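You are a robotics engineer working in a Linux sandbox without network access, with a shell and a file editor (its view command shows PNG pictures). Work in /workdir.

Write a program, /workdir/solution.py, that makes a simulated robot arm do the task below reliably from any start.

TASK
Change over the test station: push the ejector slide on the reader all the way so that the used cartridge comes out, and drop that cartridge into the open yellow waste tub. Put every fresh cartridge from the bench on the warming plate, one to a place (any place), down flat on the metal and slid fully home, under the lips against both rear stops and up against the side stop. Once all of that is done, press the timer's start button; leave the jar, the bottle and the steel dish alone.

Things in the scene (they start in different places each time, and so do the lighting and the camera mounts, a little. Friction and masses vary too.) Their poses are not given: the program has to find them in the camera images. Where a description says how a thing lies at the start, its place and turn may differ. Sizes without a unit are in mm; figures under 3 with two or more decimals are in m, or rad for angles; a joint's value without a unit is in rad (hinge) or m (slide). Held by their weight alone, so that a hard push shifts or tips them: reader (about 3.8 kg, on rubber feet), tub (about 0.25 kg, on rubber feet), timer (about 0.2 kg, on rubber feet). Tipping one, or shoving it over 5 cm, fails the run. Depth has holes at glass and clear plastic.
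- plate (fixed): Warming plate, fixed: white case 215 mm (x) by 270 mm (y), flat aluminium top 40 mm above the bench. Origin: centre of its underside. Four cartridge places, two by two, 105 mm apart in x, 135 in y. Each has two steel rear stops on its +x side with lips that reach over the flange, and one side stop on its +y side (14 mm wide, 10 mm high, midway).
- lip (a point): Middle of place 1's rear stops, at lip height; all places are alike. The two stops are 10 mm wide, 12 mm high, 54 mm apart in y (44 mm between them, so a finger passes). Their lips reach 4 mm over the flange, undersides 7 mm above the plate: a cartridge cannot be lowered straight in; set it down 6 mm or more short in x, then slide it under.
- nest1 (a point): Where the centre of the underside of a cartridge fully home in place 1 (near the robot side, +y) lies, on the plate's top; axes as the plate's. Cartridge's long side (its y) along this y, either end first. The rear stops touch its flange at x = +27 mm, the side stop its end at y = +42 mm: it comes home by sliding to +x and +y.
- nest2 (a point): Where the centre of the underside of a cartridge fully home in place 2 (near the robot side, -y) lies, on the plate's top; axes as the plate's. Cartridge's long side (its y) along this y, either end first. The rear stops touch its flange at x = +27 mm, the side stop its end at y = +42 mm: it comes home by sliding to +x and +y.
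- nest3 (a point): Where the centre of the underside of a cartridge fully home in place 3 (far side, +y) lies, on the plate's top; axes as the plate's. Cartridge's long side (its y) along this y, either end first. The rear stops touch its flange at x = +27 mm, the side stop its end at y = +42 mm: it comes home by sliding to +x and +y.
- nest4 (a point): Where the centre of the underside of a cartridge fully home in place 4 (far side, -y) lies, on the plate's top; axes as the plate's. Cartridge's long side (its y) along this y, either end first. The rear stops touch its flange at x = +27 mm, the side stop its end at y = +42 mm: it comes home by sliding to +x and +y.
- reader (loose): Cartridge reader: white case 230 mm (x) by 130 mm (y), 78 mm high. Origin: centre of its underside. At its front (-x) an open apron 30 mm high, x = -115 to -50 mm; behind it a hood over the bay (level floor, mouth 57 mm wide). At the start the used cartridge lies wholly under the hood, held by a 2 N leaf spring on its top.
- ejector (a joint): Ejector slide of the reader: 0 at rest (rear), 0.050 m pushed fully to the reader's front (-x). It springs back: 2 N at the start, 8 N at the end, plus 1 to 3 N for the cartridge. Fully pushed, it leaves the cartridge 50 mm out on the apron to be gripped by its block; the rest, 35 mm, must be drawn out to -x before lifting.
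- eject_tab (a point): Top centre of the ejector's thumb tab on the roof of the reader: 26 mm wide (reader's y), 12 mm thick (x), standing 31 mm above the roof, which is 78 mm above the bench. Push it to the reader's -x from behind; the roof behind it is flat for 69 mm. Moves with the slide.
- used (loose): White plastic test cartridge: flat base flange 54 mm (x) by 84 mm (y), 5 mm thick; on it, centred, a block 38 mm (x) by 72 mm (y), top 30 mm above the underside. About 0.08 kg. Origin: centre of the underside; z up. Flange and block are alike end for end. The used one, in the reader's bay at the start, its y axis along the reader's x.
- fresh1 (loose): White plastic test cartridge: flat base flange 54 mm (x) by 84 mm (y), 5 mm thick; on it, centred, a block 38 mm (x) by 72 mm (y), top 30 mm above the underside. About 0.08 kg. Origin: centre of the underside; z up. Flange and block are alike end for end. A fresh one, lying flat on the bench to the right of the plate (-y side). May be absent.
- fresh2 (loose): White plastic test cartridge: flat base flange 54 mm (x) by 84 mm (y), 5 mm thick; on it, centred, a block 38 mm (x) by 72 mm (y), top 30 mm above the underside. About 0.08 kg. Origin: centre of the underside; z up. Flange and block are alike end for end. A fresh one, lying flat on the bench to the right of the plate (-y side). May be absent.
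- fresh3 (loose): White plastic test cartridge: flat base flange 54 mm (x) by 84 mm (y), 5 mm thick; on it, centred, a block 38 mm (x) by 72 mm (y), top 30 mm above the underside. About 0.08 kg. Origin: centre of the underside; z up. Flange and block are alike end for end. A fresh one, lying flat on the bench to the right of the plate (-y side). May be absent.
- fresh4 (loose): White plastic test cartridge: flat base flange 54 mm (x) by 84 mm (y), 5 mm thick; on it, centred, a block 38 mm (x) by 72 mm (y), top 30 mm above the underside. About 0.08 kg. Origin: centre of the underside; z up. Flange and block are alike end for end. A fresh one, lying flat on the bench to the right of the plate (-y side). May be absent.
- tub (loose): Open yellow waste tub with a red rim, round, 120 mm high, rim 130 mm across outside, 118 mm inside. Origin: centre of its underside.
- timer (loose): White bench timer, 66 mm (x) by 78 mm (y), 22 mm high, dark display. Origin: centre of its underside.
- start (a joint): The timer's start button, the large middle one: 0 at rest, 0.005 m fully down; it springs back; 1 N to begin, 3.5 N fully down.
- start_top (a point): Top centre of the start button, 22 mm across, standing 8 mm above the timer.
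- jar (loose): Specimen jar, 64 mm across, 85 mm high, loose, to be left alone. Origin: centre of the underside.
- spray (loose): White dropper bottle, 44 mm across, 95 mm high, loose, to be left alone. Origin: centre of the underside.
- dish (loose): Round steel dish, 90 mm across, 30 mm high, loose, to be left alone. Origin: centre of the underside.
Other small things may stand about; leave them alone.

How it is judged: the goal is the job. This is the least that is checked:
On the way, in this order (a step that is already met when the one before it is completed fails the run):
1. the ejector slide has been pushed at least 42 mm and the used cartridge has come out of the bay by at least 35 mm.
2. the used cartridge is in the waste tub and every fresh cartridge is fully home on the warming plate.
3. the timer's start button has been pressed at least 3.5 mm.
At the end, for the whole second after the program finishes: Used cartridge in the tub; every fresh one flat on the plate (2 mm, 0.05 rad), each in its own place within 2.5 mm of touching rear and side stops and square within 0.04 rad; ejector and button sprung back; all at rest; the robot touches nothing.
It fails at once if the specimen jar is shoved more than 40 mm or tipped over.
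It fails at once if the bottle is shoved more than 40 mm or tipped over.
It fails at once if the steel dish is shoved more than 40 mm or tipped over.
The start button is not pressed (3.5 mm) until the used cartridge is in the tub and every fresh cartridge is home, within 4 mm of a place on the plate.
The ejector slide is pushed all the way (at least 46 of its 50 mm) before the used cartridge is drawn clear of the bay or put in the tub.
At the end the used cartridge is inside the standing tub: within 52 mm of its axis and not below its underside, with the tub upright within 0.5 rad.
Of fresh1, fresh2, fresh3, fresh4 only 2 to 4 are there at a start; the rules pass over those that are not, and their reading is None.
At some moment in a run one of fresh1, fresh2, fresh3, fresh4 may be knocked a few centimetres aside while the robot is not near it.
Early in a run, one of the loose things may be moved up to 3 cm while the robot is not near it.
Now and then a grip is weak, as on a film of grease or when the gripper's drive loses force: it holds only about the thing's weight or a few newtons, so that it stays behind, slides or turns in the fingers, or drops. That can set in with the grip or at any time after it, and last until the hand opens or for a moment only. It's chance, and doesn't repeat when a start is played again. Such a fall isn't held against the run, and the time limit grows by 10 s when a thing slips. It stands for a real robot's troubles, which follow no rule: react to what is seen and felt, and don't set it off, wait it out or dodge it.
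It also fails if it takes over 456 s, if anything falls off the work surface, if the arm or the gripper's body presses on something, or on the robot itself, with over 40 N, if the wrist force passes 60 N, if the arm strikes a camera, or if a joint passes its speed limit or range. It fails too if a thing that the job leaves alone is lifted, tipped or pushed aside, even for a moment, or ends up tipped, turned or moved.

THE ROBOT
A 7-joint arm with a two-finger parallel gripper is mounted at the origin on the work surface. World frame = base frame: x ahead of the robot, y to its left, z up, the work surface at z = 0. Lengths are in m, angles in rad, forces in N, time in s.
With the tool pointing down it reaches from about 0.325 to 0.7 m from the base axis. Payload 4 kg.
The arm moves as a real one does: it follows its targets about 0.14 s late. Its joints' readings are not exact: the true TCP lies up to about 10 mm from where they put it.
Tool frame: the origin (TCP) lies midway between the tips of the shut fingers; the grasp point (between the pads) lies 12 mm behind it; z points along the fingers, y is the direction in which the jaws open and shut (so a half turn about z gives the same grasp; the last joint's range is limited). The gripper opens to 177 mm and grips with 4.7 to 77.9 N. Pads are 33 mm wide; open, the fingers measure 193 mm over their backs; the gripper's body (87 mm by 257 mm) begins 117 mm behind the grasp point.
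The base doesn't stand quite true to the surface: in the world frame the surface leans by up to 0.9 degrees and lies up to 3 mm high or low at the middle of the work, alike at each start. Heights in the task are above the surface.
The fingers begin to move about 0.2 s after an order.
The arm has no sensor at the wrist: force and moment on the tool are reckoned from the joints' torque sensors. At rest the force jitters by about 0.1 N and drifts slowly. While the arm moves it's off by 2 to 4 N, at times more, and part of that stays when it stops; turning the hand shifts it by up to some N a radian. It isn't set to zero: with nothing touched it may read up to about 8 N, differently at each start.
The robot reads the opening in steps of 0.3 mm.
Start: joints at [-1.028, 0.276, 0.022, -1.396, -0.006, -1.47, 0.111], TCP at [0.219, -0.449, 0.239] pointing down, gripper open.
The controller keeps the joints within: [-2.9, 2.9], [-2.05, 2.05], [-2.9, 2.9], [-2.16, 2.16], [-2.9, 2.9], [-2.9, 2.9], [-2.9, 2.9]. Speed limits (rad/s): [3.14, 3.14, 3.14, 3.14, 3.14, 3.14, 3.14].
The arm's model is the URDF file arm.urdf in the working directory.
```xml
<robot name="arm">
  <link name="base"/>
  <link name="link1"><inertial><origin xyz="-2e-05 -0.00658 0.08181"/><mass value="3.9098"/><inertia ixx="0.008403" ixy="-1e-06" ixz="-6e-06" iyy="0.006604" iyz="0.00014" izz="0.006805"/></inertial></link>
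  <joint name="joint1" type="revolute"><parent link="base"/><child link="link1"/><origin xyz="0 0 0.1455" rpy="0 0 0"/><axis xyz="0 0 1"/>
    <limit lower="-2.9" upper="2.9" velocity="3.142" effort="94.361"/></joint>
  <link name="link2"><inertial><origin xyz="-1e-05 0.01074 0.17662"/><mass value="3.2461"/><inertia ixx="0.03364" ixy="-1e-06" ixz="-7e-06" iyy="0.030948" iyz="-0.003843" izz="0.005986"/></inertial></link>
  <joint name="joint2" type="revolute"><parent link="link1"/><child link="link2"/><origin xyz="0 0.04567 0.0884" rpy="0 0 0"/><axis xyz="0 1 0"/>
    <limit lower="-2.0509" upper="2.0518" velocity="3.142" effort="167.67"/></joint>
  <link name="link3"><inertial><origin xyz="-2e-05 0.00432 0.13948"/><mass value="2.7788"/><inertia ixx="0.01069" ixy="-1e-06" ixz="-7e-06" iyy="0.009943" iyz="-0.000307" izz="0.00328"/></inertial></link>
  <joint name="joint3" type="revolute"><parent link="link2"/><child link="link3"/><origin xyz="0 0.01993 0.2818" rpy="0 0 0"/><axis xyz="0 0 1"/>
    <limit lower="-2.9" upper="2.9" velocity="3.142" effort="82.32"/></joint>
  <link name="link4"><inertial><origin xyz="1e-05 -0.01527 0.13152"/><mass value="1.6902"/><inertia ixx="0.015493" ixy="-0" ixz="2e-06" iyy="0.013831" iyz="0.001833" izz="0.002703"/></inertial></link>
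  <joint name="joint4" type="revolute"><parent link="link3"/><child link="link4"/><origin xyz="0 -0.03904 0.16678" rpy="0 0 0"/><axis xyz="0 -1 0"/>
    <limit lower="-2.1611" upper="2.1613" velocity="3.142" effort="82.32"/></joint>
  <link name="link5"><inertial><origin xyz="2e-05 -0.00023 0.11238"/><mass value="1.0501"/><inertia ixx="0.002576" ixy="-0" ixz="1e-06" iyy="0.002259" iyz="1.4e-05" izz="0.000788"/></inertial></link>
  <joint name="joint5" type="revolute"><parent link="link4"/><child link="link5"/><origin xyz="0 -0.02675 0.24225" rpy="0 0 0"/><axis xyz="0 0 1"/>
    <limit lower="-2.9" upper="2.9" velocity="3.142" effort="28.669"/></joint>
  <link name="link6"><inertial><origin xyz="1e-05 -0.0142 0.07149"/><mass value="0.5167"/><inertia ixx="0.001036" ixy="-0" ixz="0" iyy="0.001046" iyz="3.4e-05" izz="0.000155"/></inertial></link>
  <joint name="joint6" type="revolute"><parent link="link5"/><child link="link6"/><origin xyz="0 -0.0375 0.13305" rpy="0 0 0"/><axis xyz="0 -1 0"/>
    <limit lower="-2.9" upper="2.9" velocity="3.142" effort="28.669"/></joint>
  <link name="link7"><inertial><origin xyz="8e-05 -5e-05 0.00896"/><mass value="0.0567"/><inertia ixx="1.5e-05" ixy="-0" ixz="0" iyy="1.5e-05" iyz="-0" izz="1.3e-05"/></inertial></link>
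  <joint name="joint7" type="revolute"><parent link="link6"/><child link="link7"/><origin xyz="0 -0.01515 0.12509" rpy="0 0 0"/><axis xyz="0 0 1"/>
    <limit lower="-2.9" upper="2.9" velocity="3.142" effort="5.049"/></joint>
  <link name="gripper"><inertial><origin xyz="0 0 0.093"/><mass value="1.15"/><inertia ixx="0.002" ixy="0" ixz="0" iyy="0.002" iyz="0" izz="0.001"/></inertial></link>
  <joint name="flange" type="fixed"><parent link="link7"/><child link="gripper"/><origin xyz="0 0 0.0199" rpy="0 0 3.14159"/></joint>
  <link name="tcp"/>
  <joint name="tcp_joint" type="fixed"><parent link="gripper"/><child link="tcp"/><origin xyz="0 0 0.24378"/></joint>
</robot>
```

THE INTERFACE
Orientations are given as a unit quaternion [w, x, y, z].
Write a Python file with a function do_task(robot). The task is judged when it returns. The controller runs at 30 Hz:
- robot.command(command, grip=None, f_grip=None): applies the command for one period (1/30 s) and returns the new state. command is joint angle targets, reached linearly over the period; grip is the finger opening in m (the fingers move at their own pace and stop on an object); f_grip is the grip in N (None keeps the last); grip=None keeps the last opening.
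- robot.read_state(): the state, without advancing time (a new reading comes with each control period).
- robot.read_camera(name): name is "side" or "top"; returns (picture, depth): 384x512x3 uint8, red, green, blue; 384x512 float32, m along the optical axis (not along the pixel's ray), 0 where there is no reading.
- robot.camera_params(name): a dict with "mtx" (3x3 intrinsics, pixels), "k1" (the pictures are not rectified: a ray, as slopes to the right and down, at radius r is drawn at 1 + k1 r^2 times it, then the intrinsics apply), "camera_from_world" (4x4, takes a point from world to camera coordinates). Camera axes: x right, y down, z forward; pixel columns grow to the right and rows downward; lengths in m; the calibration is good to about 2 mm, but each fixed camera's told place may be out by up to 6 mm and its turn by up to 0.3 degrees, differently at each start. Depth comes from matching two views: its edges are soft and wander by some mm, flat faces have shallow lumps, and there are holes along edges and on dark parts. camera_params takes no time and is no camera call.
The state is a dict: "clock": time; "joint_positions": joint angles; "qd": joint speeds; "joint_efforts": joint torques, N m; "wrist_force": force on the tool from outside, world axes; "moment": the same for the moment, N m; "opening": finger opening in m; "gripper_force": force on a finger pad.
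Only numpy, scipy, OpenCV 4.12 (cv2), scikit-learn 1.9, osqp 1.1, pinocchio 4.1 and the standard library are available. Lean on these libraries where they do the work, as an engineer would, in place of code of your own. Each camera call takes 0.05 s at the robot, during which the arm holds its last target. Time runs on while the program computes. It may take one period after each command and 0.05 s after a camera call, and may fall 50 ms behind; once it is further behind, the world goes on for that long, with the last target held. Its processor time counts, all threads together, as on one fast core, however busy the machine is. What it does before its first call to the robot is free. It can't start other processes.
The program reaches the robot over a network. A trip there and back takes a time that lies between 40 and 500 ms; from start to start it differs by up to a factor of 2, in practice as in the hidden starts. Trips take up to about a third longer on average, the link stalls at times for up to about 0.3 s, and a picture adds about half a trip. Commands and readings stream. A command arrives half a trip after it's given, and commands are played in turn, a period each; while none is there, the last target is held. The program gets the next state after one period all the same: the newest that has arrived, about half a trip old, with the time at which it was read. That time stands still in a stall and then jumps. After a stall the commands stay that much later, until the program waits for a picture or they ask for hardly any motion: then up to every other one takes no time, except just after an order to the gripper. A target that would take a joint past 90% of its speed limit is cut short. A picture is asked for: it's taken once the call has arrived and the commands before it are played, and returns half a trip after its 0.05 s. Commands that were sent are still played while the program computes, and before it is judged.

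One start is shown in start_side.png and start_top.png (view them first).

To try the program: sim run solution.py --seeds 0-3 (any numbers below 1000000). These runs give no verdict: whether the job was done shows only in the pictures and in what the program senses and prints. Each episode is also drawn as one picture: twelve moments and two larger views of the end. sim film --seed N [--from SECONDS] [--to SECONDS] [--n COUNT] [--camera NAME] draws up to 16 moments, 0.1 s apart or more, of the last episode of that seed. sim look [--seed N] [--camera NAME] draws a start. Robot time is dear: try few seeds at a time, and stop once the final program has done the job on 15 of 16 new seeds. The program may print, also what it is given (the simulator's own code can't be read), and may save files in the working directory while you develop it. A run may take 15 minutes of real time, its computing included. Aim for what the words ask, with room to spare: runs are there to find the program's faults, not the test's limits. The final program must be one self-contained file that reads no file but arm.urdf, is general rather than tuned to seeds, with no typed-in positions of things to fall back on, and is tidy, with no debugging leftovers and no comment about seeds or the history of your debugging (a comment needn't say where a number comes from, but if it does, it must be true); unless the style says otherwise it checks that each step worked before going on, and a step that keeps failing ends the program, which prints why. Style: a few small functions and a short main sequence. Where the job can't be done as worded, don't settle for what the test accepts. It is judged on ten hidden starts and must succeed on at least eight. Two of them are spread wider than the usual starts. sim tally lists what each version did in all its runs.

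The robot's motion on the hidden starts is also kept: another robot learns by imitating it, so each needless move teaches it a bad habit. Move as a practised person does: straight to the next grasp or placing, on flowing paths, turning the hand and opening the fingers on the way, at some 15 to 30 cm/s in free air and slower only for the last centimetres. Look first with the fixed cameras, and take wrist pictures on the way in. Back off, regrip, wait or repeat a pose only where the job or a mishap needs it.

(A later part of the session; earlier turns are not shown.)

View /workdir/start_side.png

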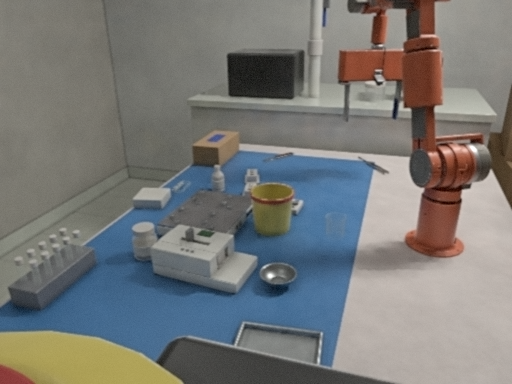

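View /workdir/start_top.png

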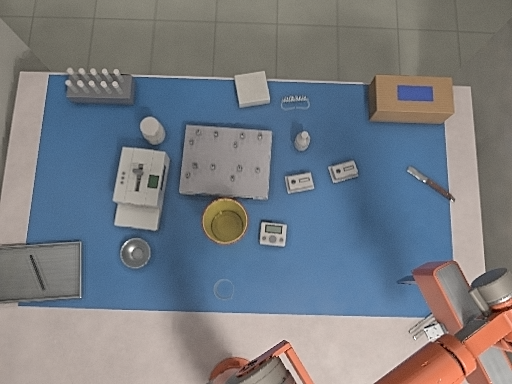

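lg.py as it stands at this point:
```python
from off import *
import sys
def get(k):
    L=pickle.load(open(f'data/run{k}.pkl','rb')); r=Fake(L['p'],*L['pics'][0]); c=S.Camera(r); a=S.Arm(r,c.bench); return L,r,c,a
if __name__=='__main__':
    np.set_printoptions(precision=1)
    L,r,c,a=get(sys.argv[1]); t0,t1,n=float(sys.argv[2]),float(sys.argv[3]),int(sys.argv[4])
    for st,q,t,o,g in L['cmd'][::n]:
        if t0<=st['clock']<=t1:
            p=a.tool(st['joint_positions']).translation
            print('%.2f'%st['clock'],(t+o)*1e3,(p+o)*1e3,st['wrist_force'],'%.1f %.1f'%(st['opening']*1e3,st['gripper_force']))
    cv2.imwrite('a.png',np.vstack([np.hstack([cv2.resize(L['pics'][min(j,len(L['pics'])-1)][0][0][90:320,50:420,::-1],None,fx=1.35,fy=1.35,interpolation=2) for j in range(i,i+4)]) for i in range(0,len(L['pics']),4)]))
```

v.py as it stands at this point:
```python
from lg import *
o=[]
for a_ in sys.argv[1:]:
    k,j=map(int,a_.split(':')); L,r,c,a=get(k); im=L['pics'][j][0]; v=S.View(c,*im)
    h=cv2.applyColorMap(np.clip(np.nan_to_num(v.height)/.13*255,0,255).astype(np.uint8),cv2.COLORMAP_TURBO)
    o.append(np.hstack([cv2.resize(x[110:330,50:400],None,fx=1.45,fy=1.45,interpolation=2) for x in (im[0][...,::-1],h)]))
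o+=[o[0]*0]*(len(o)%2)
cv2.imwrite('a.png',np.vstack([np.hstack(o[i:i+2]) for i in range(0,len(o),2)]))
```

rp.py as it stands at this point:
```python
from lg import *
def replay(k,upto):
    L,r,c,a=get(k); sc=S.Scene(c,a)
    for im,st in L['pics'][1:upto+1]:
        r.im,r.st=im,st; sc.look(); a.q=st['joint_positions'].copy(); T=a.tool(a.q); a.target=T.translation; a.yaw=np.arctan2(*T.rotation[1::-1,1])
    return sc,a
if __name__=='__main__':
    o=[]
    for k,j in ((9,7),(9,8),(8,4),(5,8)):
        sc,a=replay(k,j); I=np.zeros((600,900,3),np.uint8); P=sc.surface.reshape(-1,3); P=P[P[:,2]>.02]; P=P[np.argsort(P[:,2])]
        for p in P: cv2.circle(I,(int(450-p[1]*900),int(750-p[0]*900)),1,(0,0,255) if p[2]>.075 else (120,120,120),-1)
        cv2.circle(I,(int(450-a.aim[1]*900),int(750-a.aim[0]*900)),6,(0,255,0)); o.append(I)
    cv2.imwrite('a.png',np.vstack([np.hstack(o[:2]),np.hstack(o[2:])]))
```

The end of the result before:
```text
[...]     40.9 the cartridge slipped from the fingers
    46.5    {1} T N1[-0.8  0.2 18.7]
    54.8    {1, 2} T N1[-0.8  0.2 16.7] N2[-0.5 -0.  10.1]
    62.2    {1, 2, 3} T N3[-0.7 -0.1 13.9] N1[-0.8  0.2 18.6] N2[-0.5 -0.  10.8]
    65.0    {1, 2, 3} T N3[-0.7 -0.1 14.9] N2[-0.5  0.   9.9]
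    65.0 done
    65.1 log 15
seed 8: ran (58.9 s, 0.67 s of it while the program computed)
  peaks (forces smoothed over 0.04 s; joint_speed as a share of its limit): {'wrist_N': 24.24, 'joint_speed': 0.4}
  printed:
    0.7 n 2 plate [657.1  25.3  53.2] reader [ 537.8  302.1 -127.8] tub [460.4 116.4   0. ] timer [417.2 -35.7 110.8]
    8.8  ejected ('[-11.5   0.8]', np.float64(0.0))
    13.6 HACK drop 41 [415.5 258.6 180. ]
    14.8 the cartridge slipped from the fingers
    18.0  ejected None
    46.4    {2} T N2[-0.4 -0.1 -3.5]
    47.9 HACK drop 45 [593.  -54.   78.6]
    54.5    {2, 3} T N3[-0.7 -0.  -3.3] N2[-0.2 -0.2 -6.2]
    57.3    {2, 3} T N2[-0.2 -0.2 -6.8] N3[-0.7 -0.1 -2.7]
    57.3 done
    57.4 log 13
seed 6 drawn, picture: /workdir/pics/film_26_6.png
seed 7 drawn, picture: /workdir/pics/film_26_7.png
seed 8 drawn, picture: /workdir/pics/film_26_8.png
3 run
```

```bash
cd /workdir; python lg.py 15 31.5 35 4; python v.py 15:8 15:9 15:10 15:11; cp a.png b.png; cat > t4.py <<'E'
from rp import *
o=[]
for k in (4,5,6,10,11,12,13,14,15):
    sc,a=replay(k,0); R0=sc.reader.copy(); sc,a=replay(k,1); sc.find_reader(); R1=sc.reader.copy(); sc,a=replay(k,2); sc.find_reader(); R2=sc.reader.copy(); u=sc.find_ejected()
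    L=get(k)[0]; im=L['pics'][2][0]; v=sc.view
    sc3,_=replay(k,5);sc3.find_reader()
    print(k,*[np.r_[S.to_local(R0,R[:2])*1e3,(R[2]-R0[2])*1e3].round(1) for R in (R1,R2,sc3.reader)],(S.to_local(R2,u.pose[:2])*1e3+[82.5,0]).round(1))
    I=v.sample(im[0],np.r_[S.to_bench(R0,(-.1,0)),R0[2]],.06,(.06,.07),.0003,2)[::-1,::-1,::-1].copy(); I[::10,233]=(0,0,255); I[int(200+(17.5-8-20)/-.3),::6]=(0,0,255); o.append(I)
cv2.imwrite('a.png',np.vstack([np.hstack(o[i:i+3]) for i in (0,3,6)]))
E
python t4.py
```

View /workdir/b.png

View /workdir/a.png

```text
31.60 [577.2  49.5  99.2] [581.3  77.   64.8] [-0.9 -4.  -0.6] 56.4 0.0
31.74 [571.4  15.9 100. ] [582.3  75.4  85.3] [-2.1 -2.1  0.6] 61.7 0.0
31.87 [565.1 -20.9 100. ] [580.   63.2  95.3] [-2.5 -2.4 -0.4] 62.0 0.0
31.99 [558.7 -57.7 100. ] [578.7  41.9 101.1] [-1.1 -2.3  1.3] 62.0 0.0
32.13 [552.4 -94.5 100. ] [571.4   4.2 101.7] [-1.3 -2.9  0.1] 62.0 0.0
32.27 [ 545.5 -131.2  100. ] [564.8 -35.1 101.8] [-1.8 -3.6  0.6] 62.0 0.0
32.36 [ 529.5 -163.1  100. ] [560.9 -58.2 101.8] [-1.9 -2.8 -0.5] 62.0 0.0
32.54 [ 503.7 -186.5  100. ] [ 552.1 -108.9  101.9] [-2.6 -3.1 -0.3] 62.0 0.0
32.67 [ 481.5 -202.4   96.3] [ 542.7 -142.7  101.7] [-0.5 -3.3  0.9] 62.0 0.0
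32.81 [ 469.4 -211.1   82.3] [ 520.6 -175.1  101.6] [ 0.3 -4.4 -0.2] 62.0 0.0
32.92 [ 465.7 -213.7   58.7] [ 498.1 -193.4  101.6] [-0.3 -4.4  0.4] 62.0 0.0
33.08 [ 465.7 -213.7   39.8] [ 477.4 -207.6   94.4] [-2.4 -5.2  0.5] 62.0 0.0
33.20 [ 465.7 -213.7   30.1] [ 469.6 -213.8   81.3] [-1.3 -4.2  3.4] 62.0 0.0
33.33 [ 465.7 -213.7   27.3] [ 467.2 -215.3   59. ] [-0.5 -4.3 -0. ] 62.0 0.0
33.48 [ 465.7 -213.7   24.5] [ 466.8 -215.2   41. ] [-2.2 -4.  -0.9] 62.0 0.0
33.60 [ 465.7 -213.7   23.5] [ 466.1 -214.8   32.4] [-1.4 -3.7  4.9] 62.0 3.8
33.72 [ 465.7 -213.7   23.5] [ 466.4 -215.1   31.9] [-5.8 -1.1 26.7] 62.0 13.0
33.81 [ 465.7 -213.7   23.5] [ 466.4 -215.1   31.7] [-7.5  0.3 37.7] 62.0 18.4
33.98 [ 466.4 -215.1   31.6] [ 466.4 -215.1   31.5] [-8.4  1.6 42.9] 62.0 21.0
34.11 [ 466.4 -215.1   31.6] [ 466.4 -215.1   31.5] [-8.5  1.8 43.6] 62.0 21.3
34.27 [ 466.4 -215.1   31.6] [ 466.4 -215.1   31.8] [-6.2 -1.4 27.3] 62.0 13.4
34.41 [ 466.4 -215.1   31.6] [ 468.5 -214.    32.3] [ 1.5 -0.8 12.8] 67.5 6.3
34.52 [ 466.3 -215.9   37.8] [ 470.1 -215.3   33.3] [ 2.  -3.1 10.3] 78.6 5.0
34.67 [ 466.3 -215.9   57.3] [ 470.  -215.4   33.3] [ 0.4 -3.5 10.1] 79.9 5.1
34.76 [ 462.9 -219.3   82.9] [ 470.1 -215.4   33.4] [ 0.5 -3.5 10.1] 79.9 4.9
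34.93 [ 452.2 -229.9   96.5] [ 464.2 -213.7   37. ] [-1.9 -5.1 -2.6] 79.9 0.0
4 [  1.4  -1.8 -49.8] [ -0.   -3.2 -33.1] [1.  0.1 5.6] [-7.9  1.3]
5 [  0.8  -0.3 -16.3] [  0.1  -3.  -45.7] [ 1.1  0.1 14.2] [-8.9  0.3]
6 [ 0.7 -0.5 -1.4] [0.1 0.2 4.5] [-0.3  0.2 27.6] [-8.1  0.7]
10 [  1.4  -0.8 -29. ] [  0.6  -3.6 -43.3] [ 0.2  0.3 -3. ] [-11.1   1.6]
11 [ 0.6 -0.9 -1. ] [-0.5 -0.3 -5.8] [ 0.5  0.3 -1.3] [-7.7  0.9]
12 [  0.7  -0.7 -20.9] [ -1.1  -1.  -45. ] [-0.1  0.6 21.4] [-8.  -1.5]
13 [  0.7  -0.9 -10.4] [ 1.2 -0.1 -5.4] [0. 0. 0.] [-11.4   1.3]
14 [  0.8  -0.6 -17.8] [ -1.   -2.1 -46.7] [  0.4   0.9 -19.3] [-7.  -2.6]
15 [-1.   0.3  6.8] [-3.1 -1.3 -3.5] [ 0.9 -0.3  6.1] [-5.5  0.9]
```

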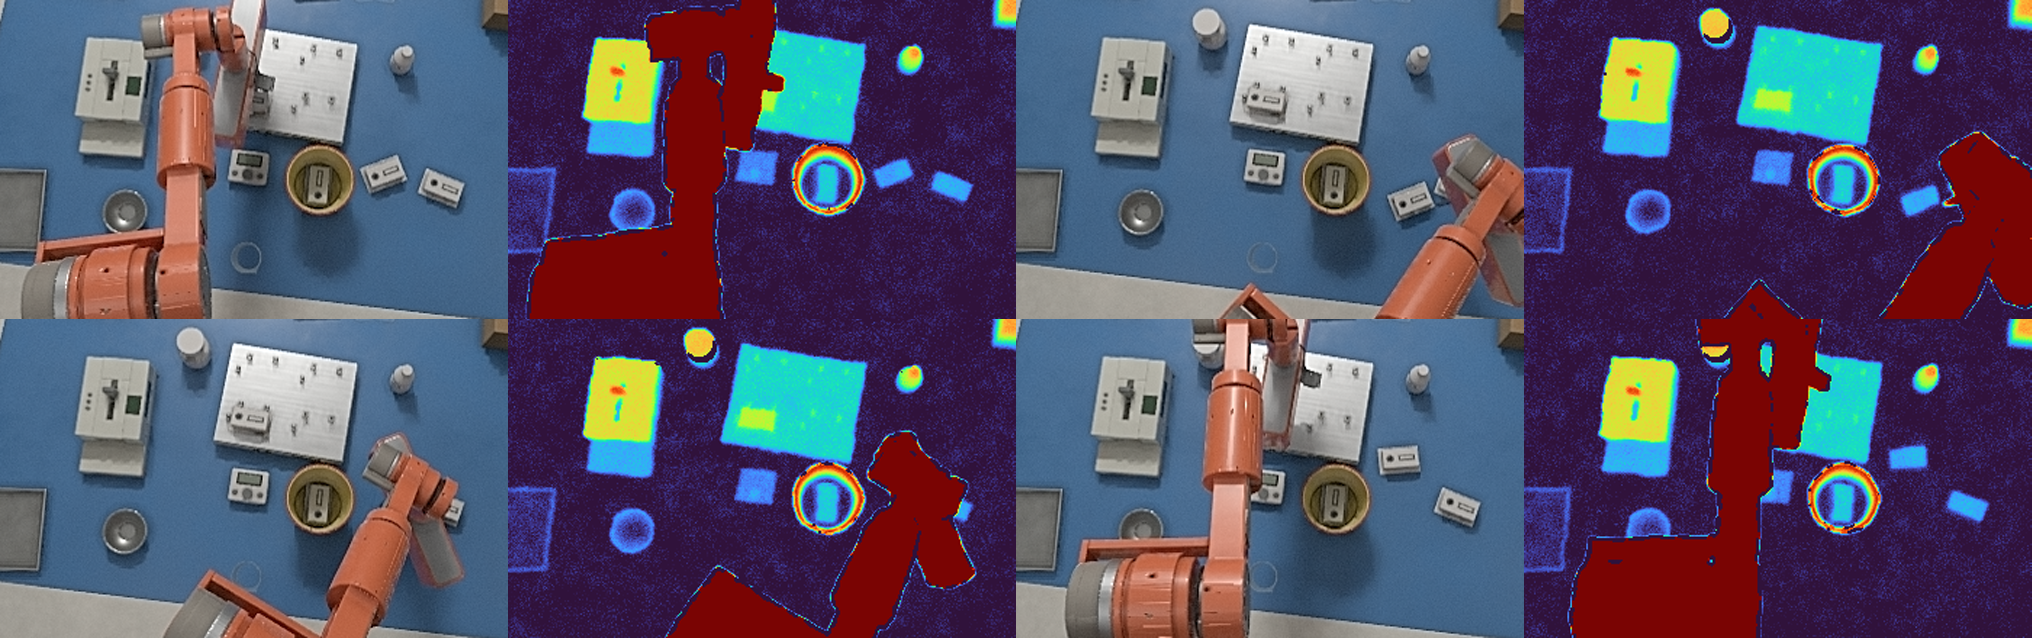

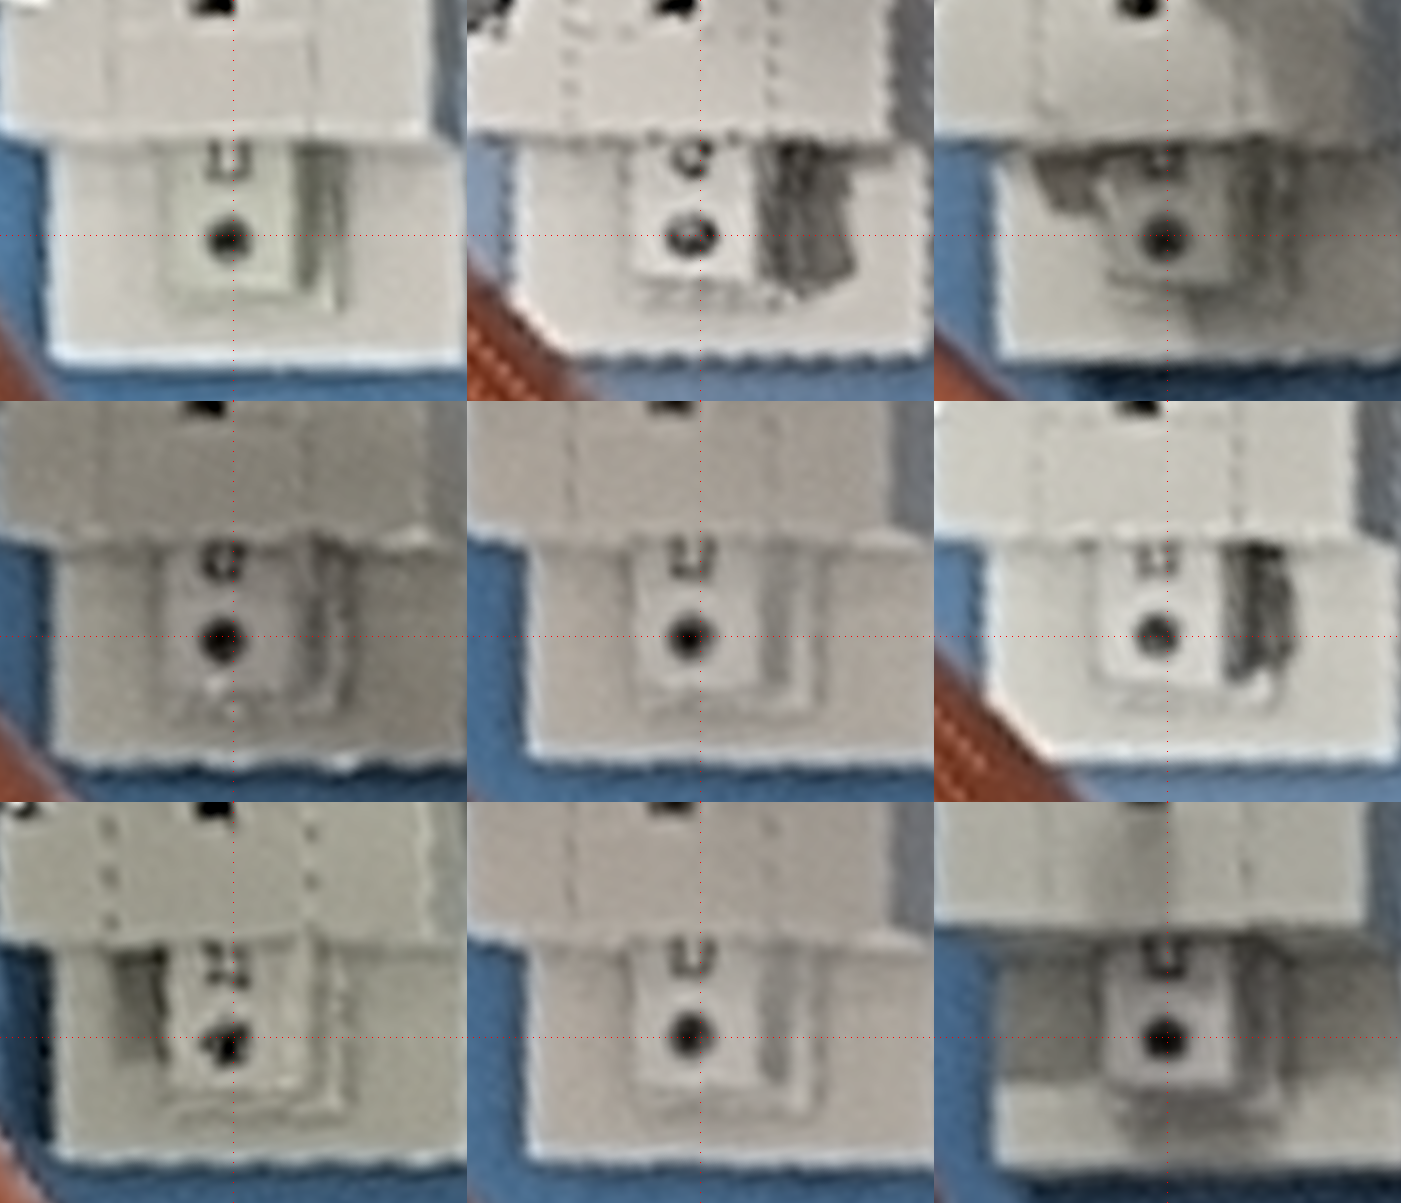

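```bash
cd /workdir; cat > t5.py <<'E'
from rp import *
for k in (3,4,5,6,12,13,14,15):
    L,r,c,a=get(k); sc=S.Scene(c,a); ys=[]
    for im,st in L['pics'][1:]:
        T=a.tool(st['joint_positions']); y=np.arctan2(*T.rotation[1::-1,1]);v=S.View(c,*im);p=T.act(-S.PANEL_HEIGHT*S.UP);o=v.find_hand(p,y)
        if o is None: continue
        p=p+o; red=(v.red-v.green)/(v.red+v.green); sc_=[]; ds=np.linspace(-.04,.04,17)
        for d in ds:
            pose=np.r_[p[:2],y-np.pi/2+d]; R=v.sample(red,pose,p[2],(.035,.11),.001,2); m=cv2.dilate((v.sample(v.height,pose,p[2],(.035,.11),.001)>p[2]+.015).astype(np.uint8),np.ones((11,11)))==0
            g=np.gradient(R,axis=0)*m; sc_.append((g.mean(1)**2).sum())
        i=int(np.argmax(sc_)); ys.append(ds[i]+.005*S.peak_shift(sc_,i))
    cs=S.View(c,*L['pics'][-1][0]).find_cartridges(.04,sc.plate,.14)
    print(k,'hand',np.percentile(ys,[25,50,75]).round(4),'cart',np.round([S.half_turn_wrap(x.pose[2]-sc.plate[2]) for x in cs],4))
E
python t5.py
```

```text
3 hand [-0.0021  0.0036  0.0067] cart [-0.0072  0.0039 -0.002   0.005 ]
4 hand [-0.0018  0.0021  0.0081] cart [-0.0164 -0.0074]
5 hand [-0.0003  0.0011  0.0136] cart [-0.014   0.0053 -0.0029 -0.008 ]
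6 hand [-0.005  -0.0013  0.0046] cart [ 0.0013  0.0078 -0.0007]
12 hand [-0.0009  0.0024  0.0068] cart [-0.0131 -0.0062]
13 hand [-0.0011  0.0004  0.0027] cart [-0.0068 -0.0027]
14 hand [0.0037 0.0094 0.0129] cart [-0.0131 -0.0139 -0.0141]
15 hand [-0.0009  0.0028  0.0057] cart [0.0149 0.0099]
```

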